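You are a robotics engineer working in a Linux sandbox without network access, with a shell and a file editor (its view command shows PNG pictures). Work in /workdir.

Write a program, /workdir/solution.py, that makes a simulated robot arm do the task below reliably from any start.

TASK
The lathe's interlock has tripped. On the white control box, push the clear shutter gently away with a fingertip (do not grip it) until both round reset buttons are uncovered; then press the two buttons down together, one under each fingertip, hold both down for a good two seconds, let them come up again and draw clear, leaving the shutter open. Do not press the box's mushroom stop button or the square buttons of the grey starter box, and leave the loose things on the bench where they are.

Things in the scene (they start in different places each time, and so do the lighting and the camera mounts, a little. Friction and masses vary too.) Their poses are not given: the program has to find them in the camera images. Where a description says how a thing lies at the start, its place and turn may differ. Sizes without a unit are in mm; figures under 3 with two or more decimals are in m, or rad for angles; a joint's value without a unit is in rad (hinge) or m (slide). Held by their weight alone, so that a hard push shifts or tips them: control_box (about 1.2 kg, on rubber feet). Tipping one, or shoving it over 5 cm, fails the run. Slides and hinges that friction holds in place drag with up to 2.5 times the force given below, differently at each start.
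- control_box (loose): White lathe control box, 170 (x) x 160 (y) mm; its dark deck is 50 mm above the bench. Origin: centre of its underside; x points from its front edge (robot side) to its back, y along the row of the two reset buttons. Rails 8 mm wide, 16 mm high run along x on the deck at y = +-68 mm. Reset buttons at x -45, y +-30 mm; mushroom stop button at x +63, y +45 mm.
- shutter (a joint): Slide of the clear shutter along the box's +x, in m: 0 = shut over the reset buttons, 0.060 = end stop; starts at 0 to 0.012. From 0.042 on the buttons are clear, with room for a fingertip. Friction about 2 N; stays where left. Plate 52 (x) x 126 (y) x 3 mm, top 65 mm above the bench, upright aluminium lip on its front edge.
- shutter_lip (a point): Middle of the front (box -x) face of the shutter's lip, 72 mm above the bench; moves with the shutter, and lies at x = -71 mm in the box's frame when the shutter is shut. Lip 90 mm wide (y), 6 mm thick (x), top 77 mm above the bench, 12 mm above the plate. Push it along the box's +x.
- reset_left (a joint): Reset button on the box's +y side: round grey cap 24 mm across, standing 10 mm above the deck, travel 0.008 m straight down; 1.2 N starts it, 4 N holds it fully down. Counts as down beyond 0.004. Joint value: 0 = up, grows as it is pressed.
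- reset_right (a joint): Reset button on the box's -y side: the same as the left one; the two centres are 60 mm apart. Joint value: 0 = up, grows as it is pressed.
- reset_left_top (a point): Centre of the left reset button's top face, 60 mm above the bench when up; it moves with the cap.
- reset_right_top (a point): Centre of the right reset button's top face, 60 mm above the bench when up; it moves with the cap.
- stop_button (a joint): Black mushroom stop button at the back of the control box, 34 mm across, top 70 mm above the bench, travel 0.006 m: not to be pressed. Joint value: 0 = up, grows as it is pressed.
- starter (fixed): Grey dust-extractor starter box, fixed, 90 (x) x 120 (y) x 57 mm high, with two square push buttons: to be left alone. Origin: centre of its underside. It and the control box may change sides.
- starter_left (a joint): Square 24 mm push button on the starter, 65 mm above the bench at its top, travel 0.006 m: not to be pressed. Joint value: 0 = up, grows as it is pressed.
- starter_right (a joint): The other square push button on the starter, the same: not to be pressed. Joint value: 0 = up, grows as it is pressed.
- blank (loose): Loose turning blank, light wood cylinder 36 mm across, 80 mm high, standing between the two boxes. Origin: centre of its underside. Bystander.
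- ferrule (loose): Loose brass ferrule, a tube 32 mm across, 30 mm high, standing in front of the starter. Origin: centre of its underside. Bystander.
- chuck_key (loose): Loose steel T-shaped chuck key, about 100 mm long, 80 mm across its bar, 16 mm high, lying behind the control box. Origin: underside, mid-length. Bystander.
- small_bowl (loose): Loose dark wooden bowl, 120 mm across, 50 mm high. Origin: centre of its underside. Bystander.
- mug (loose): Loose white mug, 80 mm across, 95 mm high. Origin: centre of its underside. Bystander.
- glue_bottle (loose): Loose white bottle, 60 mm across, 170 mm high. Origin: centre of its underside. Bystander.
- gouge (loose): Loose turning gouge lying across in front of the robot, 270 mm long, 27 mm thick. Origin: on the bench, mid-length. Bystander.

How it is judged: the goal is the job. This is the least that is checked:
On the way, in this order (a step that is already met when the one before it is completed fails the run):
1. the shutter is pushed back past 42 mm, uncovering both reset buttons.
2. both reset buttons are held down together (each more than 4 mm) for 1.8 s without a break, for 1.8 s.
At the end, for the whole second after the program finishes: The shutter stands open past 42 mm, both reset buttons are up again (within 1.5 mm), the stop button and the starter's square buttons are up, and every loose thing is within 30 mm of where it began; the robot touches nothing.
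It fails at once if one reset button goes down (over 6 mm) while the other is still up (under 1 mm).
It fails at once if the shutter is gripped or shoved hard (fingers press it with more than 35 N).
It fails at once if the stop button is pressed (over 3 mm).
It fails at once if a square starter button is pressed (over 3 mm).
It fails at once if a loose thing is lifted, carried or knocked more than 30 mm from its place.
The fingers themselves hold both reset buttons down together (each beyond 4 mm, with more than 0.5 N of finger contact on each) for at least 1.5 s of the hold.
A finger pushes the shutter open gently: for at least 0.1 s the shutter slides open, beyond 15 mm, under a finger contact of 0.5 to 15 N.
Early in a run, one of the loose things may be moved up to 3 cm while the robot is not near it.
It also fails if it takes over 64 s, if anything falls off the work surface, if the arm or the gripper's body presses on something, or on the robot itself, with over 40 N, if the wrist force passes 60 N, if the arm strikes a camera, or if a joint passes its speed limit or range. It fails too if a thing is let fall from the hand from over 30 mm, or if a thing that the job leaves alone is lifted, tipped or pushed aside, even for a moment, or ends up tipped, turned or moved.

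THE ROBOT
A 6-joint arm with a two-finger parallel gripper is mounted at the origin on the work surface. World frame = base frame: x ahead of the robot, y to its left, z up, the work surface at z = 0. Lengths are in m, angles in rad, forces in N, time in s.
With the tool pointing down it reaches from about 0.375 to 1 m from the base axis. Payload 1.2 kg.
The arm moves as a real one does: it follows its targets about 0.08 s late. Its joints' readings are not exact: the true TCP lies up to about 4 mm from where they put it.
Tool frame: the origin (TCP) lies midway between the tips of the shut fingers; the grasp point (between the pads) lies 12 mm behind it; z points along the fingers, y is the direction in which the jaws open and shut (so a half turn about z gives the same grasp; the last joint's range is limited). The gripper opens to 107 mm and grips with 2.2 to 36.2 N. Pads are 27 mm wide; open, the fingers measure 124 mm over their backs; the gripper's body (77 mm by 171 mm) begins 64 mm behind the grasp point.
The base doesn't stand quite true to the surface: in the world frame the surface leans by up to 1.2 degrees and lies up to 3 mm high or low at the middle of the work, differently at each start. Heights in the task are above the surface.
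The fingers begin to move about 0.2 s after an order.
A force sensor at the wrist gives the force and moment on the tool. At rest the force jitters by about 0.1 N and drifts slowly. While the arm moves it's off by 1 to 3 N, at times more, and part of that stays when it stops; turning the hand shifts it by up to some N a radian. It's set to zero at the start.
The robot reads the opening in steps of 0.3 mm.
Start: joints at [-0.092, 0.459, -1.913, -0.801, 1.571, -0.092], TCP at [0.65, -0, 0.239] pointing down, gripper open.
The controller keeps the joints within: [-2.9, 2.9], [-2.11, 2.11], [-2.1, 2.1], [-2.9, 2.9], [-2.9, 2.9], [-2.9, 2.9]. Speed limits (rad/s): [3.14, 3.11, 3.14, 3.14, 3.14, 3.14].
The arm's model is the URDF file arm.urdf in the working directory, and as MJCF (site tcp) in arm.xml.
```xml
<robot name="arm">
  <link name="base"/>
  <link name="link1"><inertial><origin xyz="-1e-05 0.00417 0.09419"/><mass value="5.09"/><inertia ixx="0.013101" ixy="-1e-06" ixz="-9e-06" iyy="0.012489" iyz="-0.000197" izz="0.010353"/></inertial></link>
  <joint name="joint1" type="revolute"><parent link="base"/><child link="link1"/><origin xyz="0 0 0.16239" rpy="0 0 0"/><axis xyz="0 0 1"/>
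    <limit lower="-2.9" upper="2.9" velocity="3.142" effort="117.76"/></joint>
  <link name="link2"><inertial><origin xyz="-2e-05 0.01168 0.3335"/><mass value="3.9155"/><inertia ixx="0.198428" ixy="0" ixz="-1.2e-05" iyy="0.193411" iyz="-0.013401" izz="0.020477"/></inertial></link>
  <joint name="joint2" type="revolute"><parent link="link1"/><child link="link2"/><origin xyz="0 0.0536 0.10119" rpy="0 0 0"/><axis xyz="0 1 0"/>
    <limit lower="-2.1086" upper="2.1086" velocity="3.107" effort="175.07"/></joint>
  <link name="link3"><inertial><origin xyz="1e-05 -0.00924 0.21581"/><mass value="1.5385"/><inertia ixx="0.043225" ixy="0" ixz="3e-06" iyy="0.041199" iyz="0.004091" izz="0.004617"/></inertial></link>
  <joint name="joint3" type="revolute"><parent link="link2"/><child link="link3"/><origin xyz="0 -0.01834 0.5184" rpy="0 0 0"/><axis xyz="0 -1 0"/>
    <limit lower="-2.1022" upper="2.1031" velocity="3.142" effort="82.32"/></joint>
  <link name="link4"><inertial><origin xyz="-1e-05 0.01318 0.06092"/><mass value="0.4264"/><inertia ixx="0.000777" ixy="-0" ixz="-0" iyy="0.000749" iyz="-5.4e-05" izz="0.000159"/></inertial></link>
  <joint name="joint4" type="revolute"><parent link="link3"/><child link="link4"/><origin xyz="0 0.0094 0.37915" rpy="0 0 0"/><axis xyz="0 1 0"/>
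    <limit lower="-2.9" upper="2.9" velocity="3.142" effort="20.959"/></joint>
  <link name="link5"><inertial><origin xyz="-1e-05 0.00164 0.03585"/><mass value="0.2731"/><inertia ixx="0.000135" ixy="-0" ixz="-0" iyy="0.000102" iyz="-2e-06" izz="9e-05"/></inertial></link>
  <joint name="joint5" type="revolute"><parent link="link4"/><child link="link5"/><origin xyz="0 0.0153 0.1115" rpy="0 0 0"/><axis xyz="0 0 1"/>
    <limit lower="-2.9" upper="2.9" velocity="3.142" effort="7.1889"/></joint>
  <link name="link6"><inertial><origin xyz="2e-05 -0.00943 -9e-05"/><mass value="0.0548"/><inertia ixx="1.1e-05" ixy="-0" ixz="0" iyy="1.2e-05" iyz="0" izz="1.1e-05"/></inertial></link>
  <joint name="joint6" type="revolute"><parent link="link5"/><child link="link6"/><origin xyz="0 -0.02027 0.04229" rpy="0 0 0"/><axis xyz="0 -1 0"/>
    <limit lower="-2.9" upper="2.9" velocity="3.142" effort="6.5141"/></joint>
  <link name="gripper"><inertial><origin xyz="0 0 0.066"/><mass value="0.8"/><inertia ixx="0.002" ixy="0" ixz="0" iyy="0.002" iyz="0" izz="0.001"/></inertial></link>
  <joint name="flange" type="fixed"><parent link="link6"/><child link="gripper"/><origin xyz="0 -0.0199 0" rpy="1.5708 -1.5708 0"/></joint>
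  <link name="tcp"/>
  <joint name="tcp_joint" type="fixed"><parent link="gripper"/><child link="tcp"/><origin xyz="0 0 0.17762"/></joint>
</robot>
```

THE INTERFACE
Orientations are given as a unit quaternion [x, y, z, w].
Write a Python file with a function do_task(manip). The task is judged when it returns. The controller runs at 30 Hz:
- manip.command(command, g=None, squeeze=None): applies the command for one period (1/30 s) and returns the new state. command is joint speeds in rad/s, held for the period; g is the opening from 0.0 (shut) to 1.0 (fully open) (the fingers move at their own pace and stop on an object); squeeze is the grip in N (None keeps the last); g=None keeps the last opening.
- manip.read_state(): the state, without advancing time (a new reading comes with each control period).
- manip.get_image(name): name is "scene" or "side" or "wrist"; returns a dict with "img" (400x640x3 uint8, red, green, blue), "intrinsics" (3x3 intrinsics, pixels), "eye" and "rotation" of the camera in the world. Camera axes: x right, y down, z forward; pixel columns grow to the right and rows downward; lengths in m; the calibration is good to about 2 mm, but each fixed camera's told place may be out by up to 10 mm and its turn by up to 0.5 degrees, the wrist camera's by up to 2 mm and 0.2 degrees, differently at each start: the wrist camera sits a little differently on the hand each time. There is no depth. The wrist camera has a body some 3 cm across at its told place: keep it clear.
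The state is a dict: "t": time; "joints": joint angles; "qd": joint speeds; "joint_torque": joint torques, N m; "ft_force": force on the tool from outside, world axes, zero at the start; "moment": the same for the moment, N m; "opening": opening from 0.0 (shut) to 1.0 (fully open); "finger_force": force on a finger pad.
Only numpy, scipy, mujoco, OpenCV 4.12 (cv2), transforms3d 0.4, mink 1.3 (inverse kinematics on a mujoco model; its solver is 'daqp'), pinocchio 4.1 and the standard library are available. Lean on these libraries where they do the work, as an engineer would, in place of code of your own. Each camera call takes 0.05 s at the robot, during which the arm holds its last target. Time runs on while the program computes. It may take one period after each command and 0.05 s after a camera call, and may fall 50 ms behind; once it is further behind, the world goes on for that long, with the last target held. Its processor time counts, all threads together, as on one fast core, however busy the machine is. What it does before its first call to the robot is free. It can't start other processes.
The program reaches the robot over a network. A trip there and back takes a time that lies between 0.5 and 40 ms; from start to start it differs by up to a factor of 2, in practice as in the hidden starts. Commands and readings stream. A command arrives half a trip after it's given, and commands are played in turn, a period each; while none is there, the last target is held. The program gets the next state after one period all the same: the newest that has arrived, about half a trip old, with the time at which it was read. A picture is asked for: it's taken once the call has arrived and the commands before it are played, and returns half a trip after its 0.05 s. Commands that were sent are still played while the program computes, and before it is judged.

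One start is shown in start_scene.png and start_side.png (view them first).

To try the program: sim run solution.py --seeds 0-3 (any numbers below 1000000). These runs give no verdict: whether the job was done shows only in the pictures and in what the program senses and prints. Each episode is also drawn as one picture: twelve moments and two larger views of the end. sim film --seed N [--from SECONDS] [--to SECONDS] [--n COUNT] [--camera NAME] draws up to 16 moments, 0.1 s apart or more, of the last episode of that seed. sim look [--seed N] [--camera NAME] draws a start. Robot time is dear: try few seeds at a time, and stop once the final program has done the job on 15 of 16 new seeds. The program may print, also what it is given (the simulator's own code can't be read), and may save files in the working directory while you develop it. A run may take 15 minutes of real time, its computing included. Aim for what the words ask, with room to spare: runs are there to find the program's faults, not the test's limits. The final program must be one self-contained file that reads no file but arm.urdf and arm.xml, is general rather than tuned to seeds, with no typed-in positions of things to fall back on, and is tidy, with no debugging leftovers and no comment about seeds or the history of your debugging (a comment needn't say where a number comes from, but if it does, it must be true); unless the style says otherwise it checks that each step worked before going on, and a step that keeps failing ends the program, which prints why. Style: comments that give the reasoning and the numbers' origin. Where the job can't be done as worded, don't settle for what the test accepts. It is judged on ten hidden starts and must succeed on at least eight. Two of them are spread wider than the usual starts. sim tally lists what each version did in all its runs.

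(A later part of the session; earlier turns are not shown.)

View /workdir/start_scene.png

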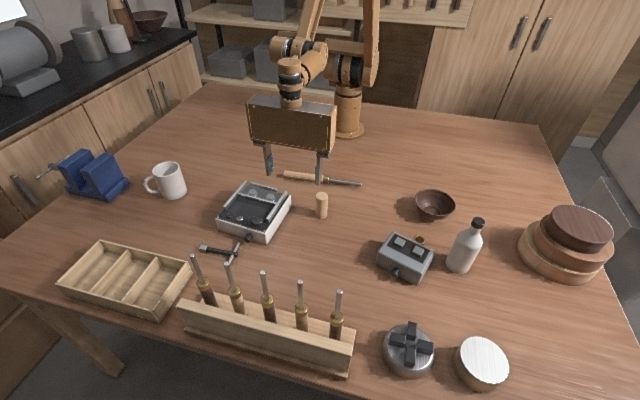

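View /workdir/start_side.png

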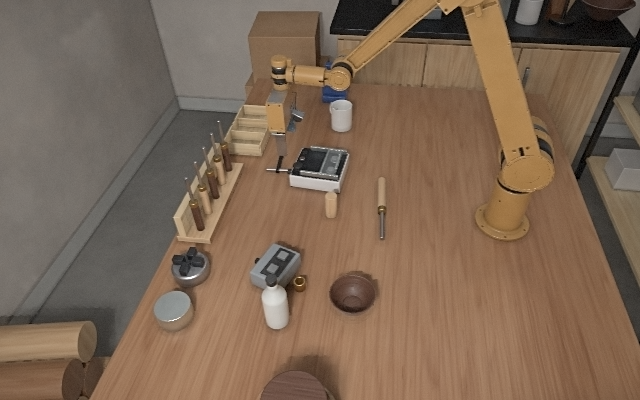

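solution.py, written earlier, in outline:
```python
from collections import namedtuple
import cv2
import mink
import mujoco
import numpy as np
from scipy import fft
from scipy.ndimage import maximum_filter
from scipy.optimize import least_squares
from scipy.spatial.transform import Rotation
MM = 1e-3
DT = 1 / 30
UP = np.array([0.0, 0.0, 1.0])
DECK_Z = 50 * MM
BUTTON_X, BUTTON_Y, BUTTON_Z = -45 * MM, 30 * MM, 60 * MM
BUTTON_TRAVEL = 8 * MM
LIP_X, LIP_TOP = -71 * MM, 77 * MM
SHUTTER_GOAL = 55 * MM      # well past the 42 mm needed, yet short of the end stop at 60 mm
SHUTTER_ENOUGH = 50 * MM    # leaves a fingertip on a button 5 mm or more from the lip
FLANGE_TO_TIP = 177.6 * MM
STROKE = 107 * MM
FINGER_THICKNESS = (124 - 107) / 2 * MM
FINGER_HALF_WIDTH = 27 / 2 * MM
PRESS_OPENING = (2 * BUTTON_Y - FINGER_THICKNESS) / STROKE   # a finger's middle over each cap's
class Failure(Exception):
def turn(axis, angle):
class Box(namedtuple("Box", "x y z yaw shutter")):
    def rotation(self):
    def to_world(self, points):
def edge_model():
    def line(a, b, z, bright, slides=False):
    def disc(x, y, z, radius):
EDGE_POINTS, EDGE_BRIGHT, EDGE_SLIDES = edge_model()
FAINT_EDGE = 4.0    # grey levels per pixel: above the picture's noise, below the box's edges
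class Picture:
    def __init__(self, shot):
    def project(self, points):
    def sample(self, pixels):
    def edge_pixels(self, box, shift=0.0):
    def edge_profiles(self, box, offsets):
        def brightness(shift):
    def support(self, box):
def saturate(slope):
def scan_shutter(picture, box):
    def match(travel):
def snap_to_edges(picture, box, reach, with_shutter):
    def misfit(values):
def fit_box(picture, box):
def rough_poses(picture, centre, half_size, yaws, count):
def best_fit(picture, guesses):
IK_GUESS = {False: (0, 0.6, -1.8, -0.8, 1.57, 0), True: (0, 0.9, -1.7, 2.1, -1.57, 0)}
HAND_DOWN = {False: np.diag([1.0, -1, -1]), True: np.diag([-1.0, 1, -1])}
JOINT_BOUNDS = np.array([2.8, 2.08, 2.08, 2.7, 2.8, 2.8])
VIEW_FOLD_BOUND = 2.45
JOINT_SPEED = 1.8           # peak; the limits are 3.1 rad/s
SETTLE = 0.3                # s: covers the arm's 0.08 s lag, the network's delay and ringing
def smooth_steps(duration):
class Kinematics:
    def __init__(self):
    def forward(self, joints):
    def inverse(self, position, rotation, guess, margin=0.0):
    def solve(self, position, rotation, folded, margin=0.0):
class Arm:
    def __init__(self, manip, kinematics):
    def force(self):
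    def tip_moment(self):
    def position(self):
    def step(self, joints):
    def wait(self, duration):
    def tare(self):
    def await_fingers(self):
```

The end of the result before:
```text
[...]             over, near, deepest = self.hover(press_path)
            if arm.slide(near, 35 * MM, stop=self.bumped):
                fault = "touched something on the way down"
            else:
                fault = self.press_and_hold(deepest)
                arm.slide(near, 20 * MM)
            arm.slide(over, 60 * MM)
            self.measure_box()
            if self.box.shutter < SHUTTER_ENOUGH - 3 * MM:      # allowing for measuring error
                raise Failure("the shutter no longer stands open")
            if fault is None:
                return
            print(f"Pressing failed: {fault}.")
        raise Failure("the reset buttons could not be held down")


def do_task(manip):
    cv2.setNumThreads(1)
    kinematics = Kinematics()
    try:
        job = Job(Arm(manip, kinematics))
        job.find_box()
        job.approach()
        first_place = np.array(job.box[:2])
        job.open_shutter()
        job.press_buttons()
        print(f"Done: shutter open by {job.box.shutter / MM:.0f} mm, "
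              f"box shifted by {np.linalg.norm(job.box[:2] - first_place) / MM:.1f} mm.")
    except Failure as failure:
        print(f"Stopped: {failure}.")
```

```bash
cd /workdir; sim run solution.py --seeds 1000-1007 | grep -v -e printed
```

```text
seed 1000: ran (27.81 s, 0.87 s of it while the program computed)
  peaks (forces smoothed over 0.04 s; joint_speed as a share of its limit): {'wrist_N': 12.76, 'joint_speed': 0.57}
    Held 7.0 mm below first touch, with 3.0 N and 9.7 N.
    Done: shutter open by 55 mm, box shifted by 0.1 mm.
seed 1001: ran (27.34 s, 0.76 s of it while the program computed)
  peaks (forces smoothed over 0.04 s; joint_speed as a share of its limit): {'wrist_N': 12.01, 'joint_speed': 0.57}
    Held 7.4 mm below first touch, with 8.8 N and 3.1 N.
    Done: shutter open by 57 mm, box shifted by 0.0 mm.
seed 1002: ran (27.74 s, 0.66 s of it while the program computed)
  peaks (forces smoothed over 0.04 s; joint_speed as a share of its limit): {'wrist_N': 12.34, 'joint_speed': 0.57}
    Held 7.5 mm below first touch, with 2.8 N and 9.6 N.
    Done: shutter open by 54 mm, box shifted by 0.3 mm.
seed 1003: ran (27.54 s, 0.76 s of it while the program computed)
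  peaks (forces smoothed over 0.04 s; joint_speed as a share of its limit): {'wrist_N': 12.82, 'joint_speed': 0.57}
    Held 7.9 mm below first touch, with 9.0 N and 3.7 N.
    Done: shutter open by 57 mm, box shifted by 0.2 mm.
seed 1004: ran (27.78 s, 0.72 s of it while the program computed)
  peaks (forces smoothed over 0.04 s; joint_speed as a share of its limit): {'wrist_N': 12.21, 'joint_speed': 0.57}
    Held 7.5 mm below first touch, with 8.8 N and 3.3 N.
    Done: shutter open by 56 mm, box shifted by 0.2 mm.
seed 1005: ran (27.44 s, 0.74 s of it while the program computed)
  peaks (forces smoothed over 0.04 s; joint_speed as a share of its limit): {'wrist_N': 12.22, 'joint_speed': 0.57}
    Held 7.4 mm below first touch, with 8.8 N and 3.4 N.
    Done: shutter open by 52 mm, box shifted by 0.7 mm.
seed 1006: ran (30.4 s, 0.49 s of it while the program computed)
  peaks (forces smoothed over 0.04 s; joint_speed as a share of its limit): {'wrist_N': 12.79, 'joint_speed': 0.57}
    Held 7.2 mm below first touch, with 9.6 N and 3.0 N.
    Done: shutter open by 54 mm, box shifted by 0.6 mm.
seed 1007: ran (27.17 s, 0.68 s of it while the program computed)
  peaks (forces smoothed over 0.04 s; joint_speed as a share of its limit): {'wrist_N': 12.25, 'joint_speed': 0.57}
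    Held 8.0 mm below first touch, with 3.4 N and 9.0 N.
    Done: shutter open by 54 mm, box shifted by 0.1 mm.
seed 1000 drawn, picture: /workdir/pics/film_24_1000.png
seed 1001 drawn, picture: /workdir/pics/film_24_1001.png
seed 1002 drawn, picture: /workdir/pics/film_24_1002.png
seed 1003 drawn, picture: /workdir/pics/film_24_1003.png
seed 1004 drawn, picture: /workdir/pics/film_24_1004.png
seed 1005 drawn, picture: /workdir/pics/film_24_1005.png
seed 1006 drawn, picture: /workdir/pics/film_24_1006.png
seed 1007 drawn, picture: /workdir/pics/film_24_1007.png
8 run
```

```bash
cd /workdir; cat > t8.py <<'E'
import pickle,numpy as np
from solution import *
np.set_printoptions(suppress=True,linewidth=200)
k=Kinematics()
for n in range(4,13):
    log,sh=pickle.load(open(f'data/r{n}.pkl','rb'))
    L=[s for c,s in log if abs(s['opening']-.481)<.004]
    z=np.array([k.forward(s['joints'])[0][2] for s in L])*1e3; f=np.array([s['ft_force'][2] for s in L])
    e=np.argmax(f-f[20]>10); z,f=z[:e+8],f[:e+8]; zb=z[-1]; d=z-zb
    f=f-np.median(f[(d>9.5)&(d<16)]); m=(d>.8)&(d<5); c=np.polyfit(d[m],f[m],1)
    print(n,'slope N/mm %.2f  spring force at stop %.2f -> lighter cap depth %.1f mm'%(-c[0],c[1],(c[1]-4-1.2)/.35))
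E
python t8.py; sim film --seed 1002 --from 17 --to 25 --n 6 --camera wrist
```

View /workdir/pics/film_24_1006.png

```text
4 slope N/mm 0.65  spring force at stop 7.59 -> lighter cap depth 6.8 mm
5 slope N/mm 0.68  spring force at stop 7.68 -> lighter cap depth 7.1 mm
6 slope N/mm 0.67  spring force at stop 7.47 -> lighter cap depth 6.5 mm
7 slope N/mm 0.74  spring force at stop 7.51 -> lighter cap depth 6.6 mm
8 slope N/mm 0.73  spring force at stop 7.87 -> lighter cap depth 7.6 mm
9 slope N/mm 0.67  spring force at stop 7.54 -> lighter cap depth 6.7 mm
10 slope N/mm 0.71  spring force at stop 7.51 -> lighter cap depth 6.6 mm
11 slope N/mm 0.70  spring force at stop 7.60 -> lighter cap depth 6.9 mm
12 slope N/mm 0.71  spring force at stop 7.45 -> lighter cap depth 6.4 mm
picture: /workdir/pics/part_1_1002.png
```

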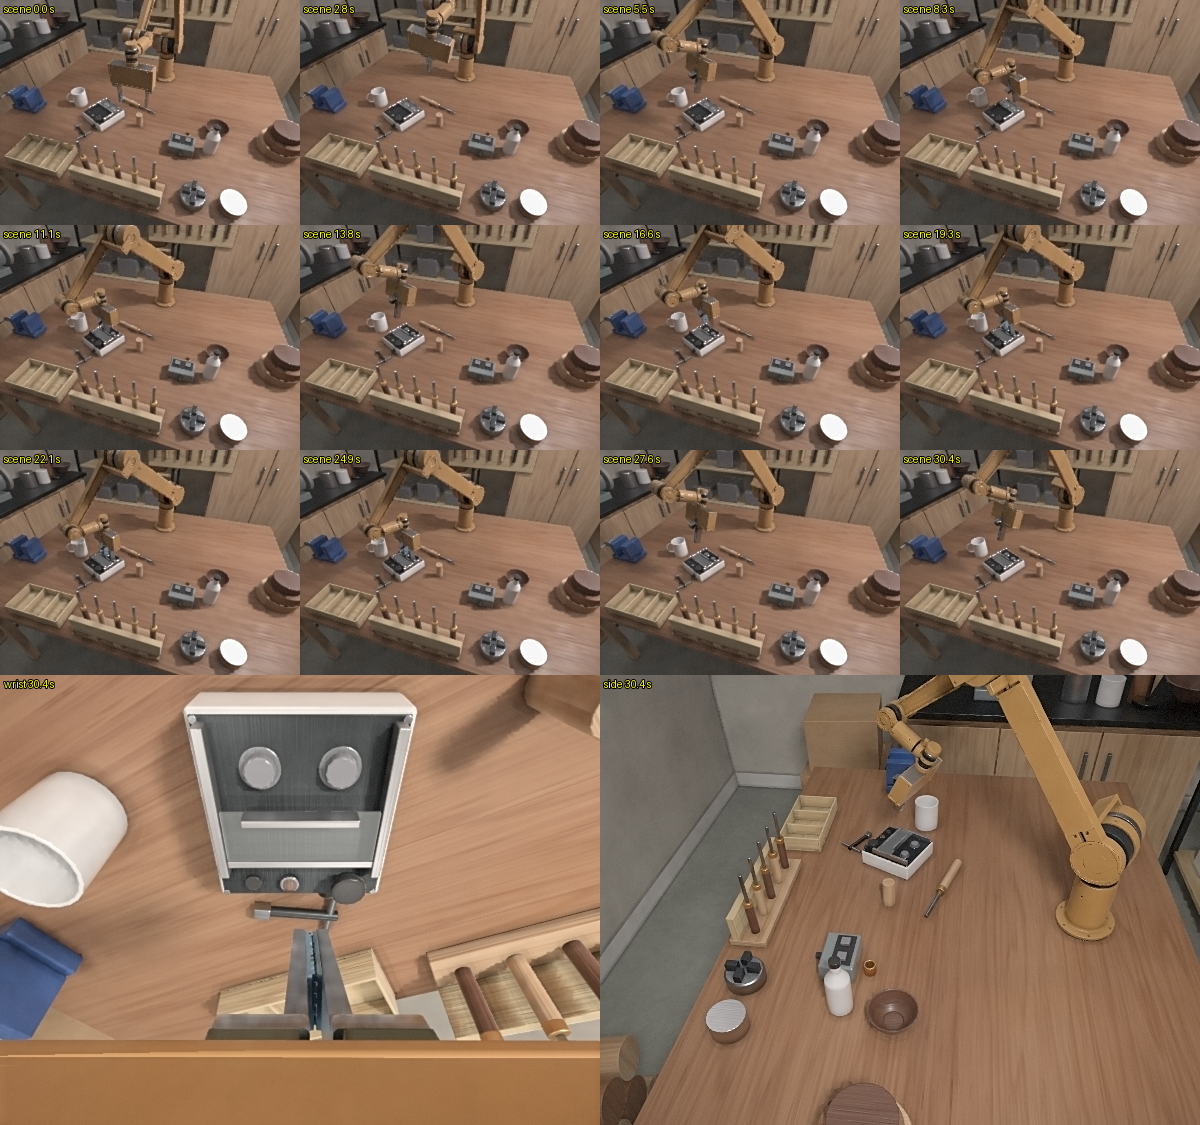

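```bash
cd /workdir; sim run solution.py --seeds 1008-1015 | grep -v -e printed; sim run solution.py --seeds 14 | grep -v printed; sim tally
python - <<'E'
import cv2,glob,numpy as np
I=[]
for s in list(range(1000,1016)):
    f=sorted(glob.glob(f'pics/film_*_{s}.png'))[-1]; i=cv2.imread(f)
    I.append(np.hstack([i[:225,:300],i[450:675,900:],cv2.resize(i[675:,:600],(300,225),interpolation=cv2.INTER_AREA)]))
cv2.imwrite('w.png',np.hstack([np.vstack(I[:8]),np.vstack(I[8:])]))
E
```

View /workdir/w.png

```text
seed 1008: ran (28.27 s, 0.55 s of it while the program computed)
  peaks (forces smoothed over 0.04 s; joint_speed as a share of its limit): {'wrist_N': 12.13, 'joint_speed': 0.57}
    Held 8.0 mm below first touch, with 4.0 N and 8.1 N.
    Done: shutter open by 55 mm, box shifted by 0.1 mm.
seed 1009: ran (27.13 s, 0.72 s of it while the program computed)
  peaks (forces smoothed over 0.04 s; joint_speed as a share of its limit): {'wrist_N': 12.1, 'joint_speed': 0.57}
    Held 7.2 mm below first touch, with 9.5 N and 2.6 N.
    Done: shutter open by 56 mm, box shifted by 0.0 mm.
seed 1010: ran (27.47 s, 0.72 s of it while the program computed)
  peaks (forces smoothed over 0.04 s; joint_speed as a share of its limit): {'wrist_N': 12.01, 'joint_speed': 0.57}
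    Held 8.0 mm below first touch, with 3.7 N and 8.3 N.
    Done: shutter open by 56 mm, box shifted by 0.1 mm.
seed 1011: ran (27.32 s, 0.69 s of it while the program computed)
  peaks (forces smoothed over 0.04 s; joint_speed as a share of its limit): {'wrist_N': 12.12, 'joint_speed': 0.57}
    Held 7.7 mm below first touch, with 9.1 N and 3.0 N.
    Done: shutter open by 56 mm, box shifted by 0.1 mm.
seed 1012: ran (27.32 s, 0.53 s of it while the program computed)
  peaks (forces smoothed over 0.04 s; joint_speed as a share of its limit): {'wrist_N': 12.07, 'joint_speed': 0.57}
    Held 7.3 mm below first touch, with 3.0 N and 9.1 N.
    Done: shutter open by 56 mm, box shifted by 0.0 mm.
seed 1013: ran (27.47 s, 0.54 s of it while the program computed)
  peaks (forces smoothed over 0.04 s; joint_speed as a share of its limit): {'wrist_N': 12.7, 'joint_speed': 0.57}
    Held 7.5 mm below first touch, with 9.1 N and 3.4 N.
    Done: shutter open by 55 mm, box shifted by 0.1 mm.
seed 1014: ran (27.51 s, 0.53 s of it while the program computed)
  peaks (forces smoothed over 0.04 s; joint_speed as a share of its limit): {'wrist_N': 12.22, 'joint_speed': 0.57}
    Held 7.4 mm below first touch, with 3.2 N and 8.9 N.
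    Done: shutter open by 56 mm, box shifted by 0.0 mm.
seed 1015: ran (27.07 s, 0.36 s of it while the program computed)
  peaks (forces smoothed over 0.04 s; joint_speed as a share of its limit): {'wrist_N': 11.99, 'joint_speed': 0.57}
    Held 7.4 mm below first touch, with 8.8 N and 3.1 N.
    Done: shutter open by 55 mm, box shifted by 0.1 mm.
seed 1008 drawn, picture: /workdir/pics/film_32_1008.png
seed 1009 drawn, picture: /workdir/pics/film_32_1009.png
seed 1010 drawn, picture: /workdir/pics/film_32_1010.png
seed 1011 drawn, picture: /workdir/pics/film_32_1011.png
seed 1012 drawn, picture: /workdir/pics/film_32_1012.png
seed 1013 drawn, picture: /workdir/pics/film_32_1013.png
seed 1014 drawn, picture: /workdir/pics/film_32_1014.png
seed 1015 drawn, picture: /workdir/pics/film_32_1015.png
8 run
seed 14: ran (24.97 s, 0.37 s of it while the program computed)
  peaks (forces smoothed over 0.04 s; joint_speed as a share of its limit): {'wrist_N': 15.64, 'joint_speed': 0.43}
    Held 7.6 mm below first touch, with 6.1 N and 6.5 N.
    Done: shutter open by 54 mm, box shifted by 0.0 mm.
seed 14 drawn, picture: /workdir/pics/film_33_14.png
1 run
version 1, explore.py: 2 runs, on seeds 0-1; peak wrist force 0 N, highest fall 0 mm, largest shift of a thing to be left alone 0 mm
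version 2, explore.py: 2 runs, on seeds 0-1; peak wrist force 2 N, highest fall 0 mm, largest shift of a thing to be left alone 0 mm
version 3, dev.py: 2 runs, on seeds 2-3; peak wrist force 12 N, highest fall 0 mm, largest shift of a thing to be left alone 0 mm
version 4, fold.py: 1 runs, on seeds 3; peak wrist force 1 N, highest fall 0 mm, largest shift of a thing to be left alone 0 mm
version 5, dev.py: 4 runs, on seeds 6,11,14,19; peak wrist force 16 N, highest fall 0 mm, largest shift of a thing to be left alone 0 mm
version 6, dev.py: 5 runs, on seeds 5-6,18,26,28; peak wrist force 12 N, highest fall 0 mm, largest shift of a thing to be left alone 0 mm
version 7, solution.py as it stands: 17 runs, on seeds 14,1000-1015; peak wrist force 16 N, highest fall 0 mm, largest shift of a thing to be left alone 0 mm
```

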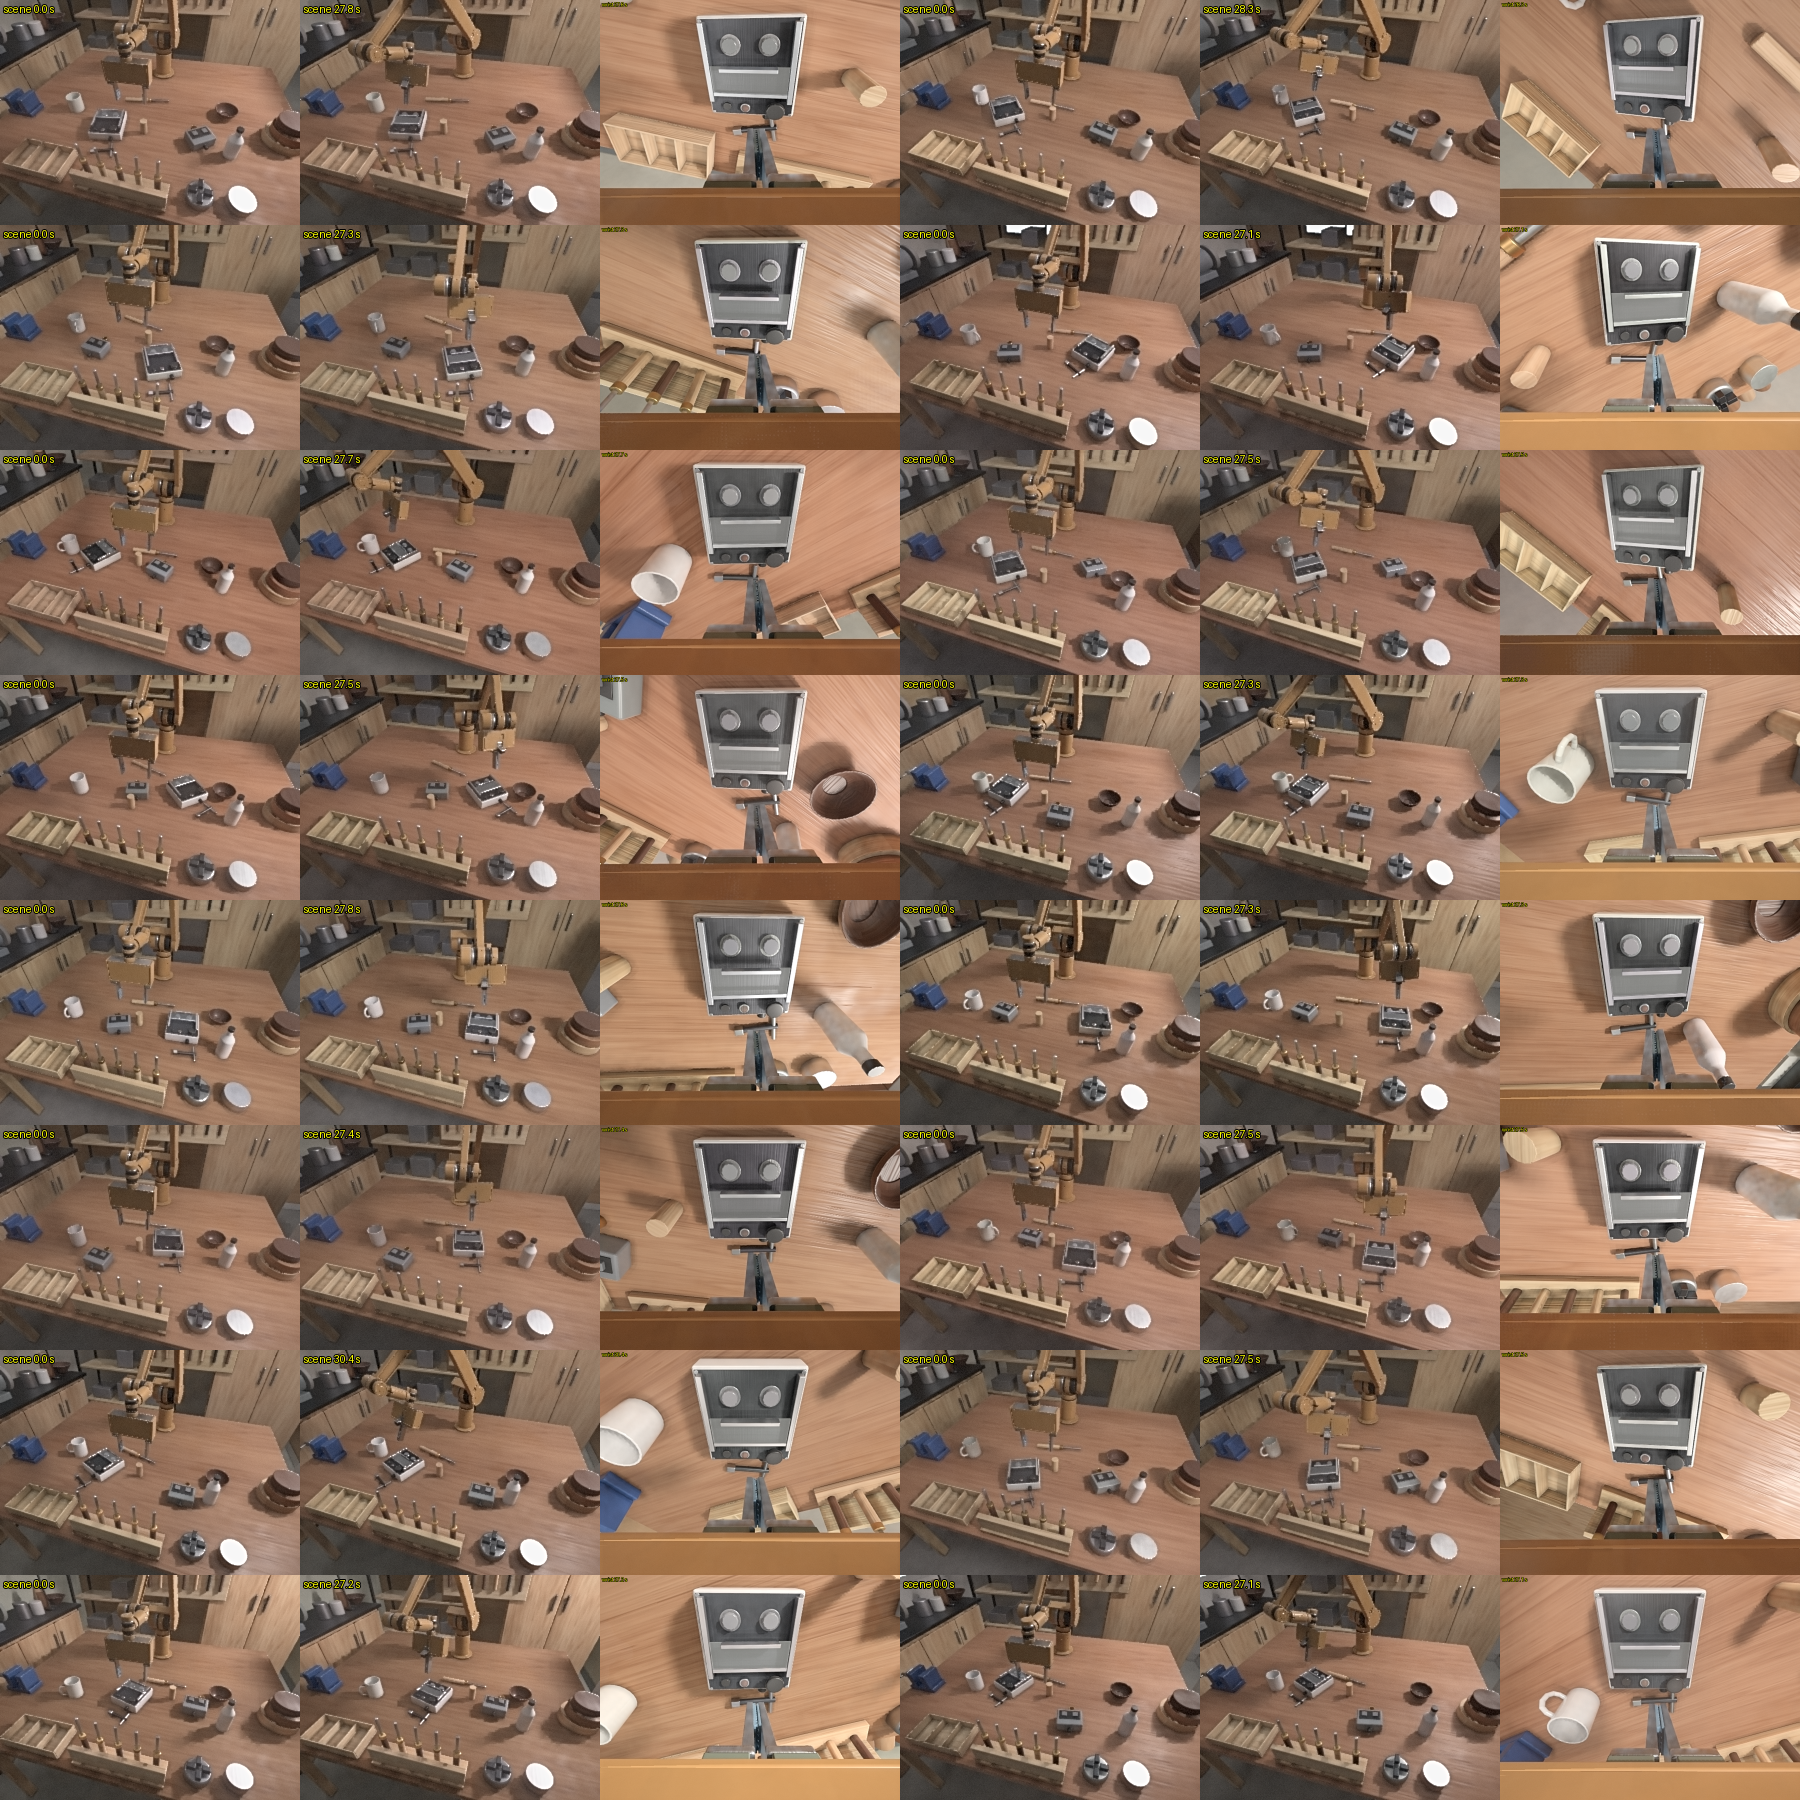

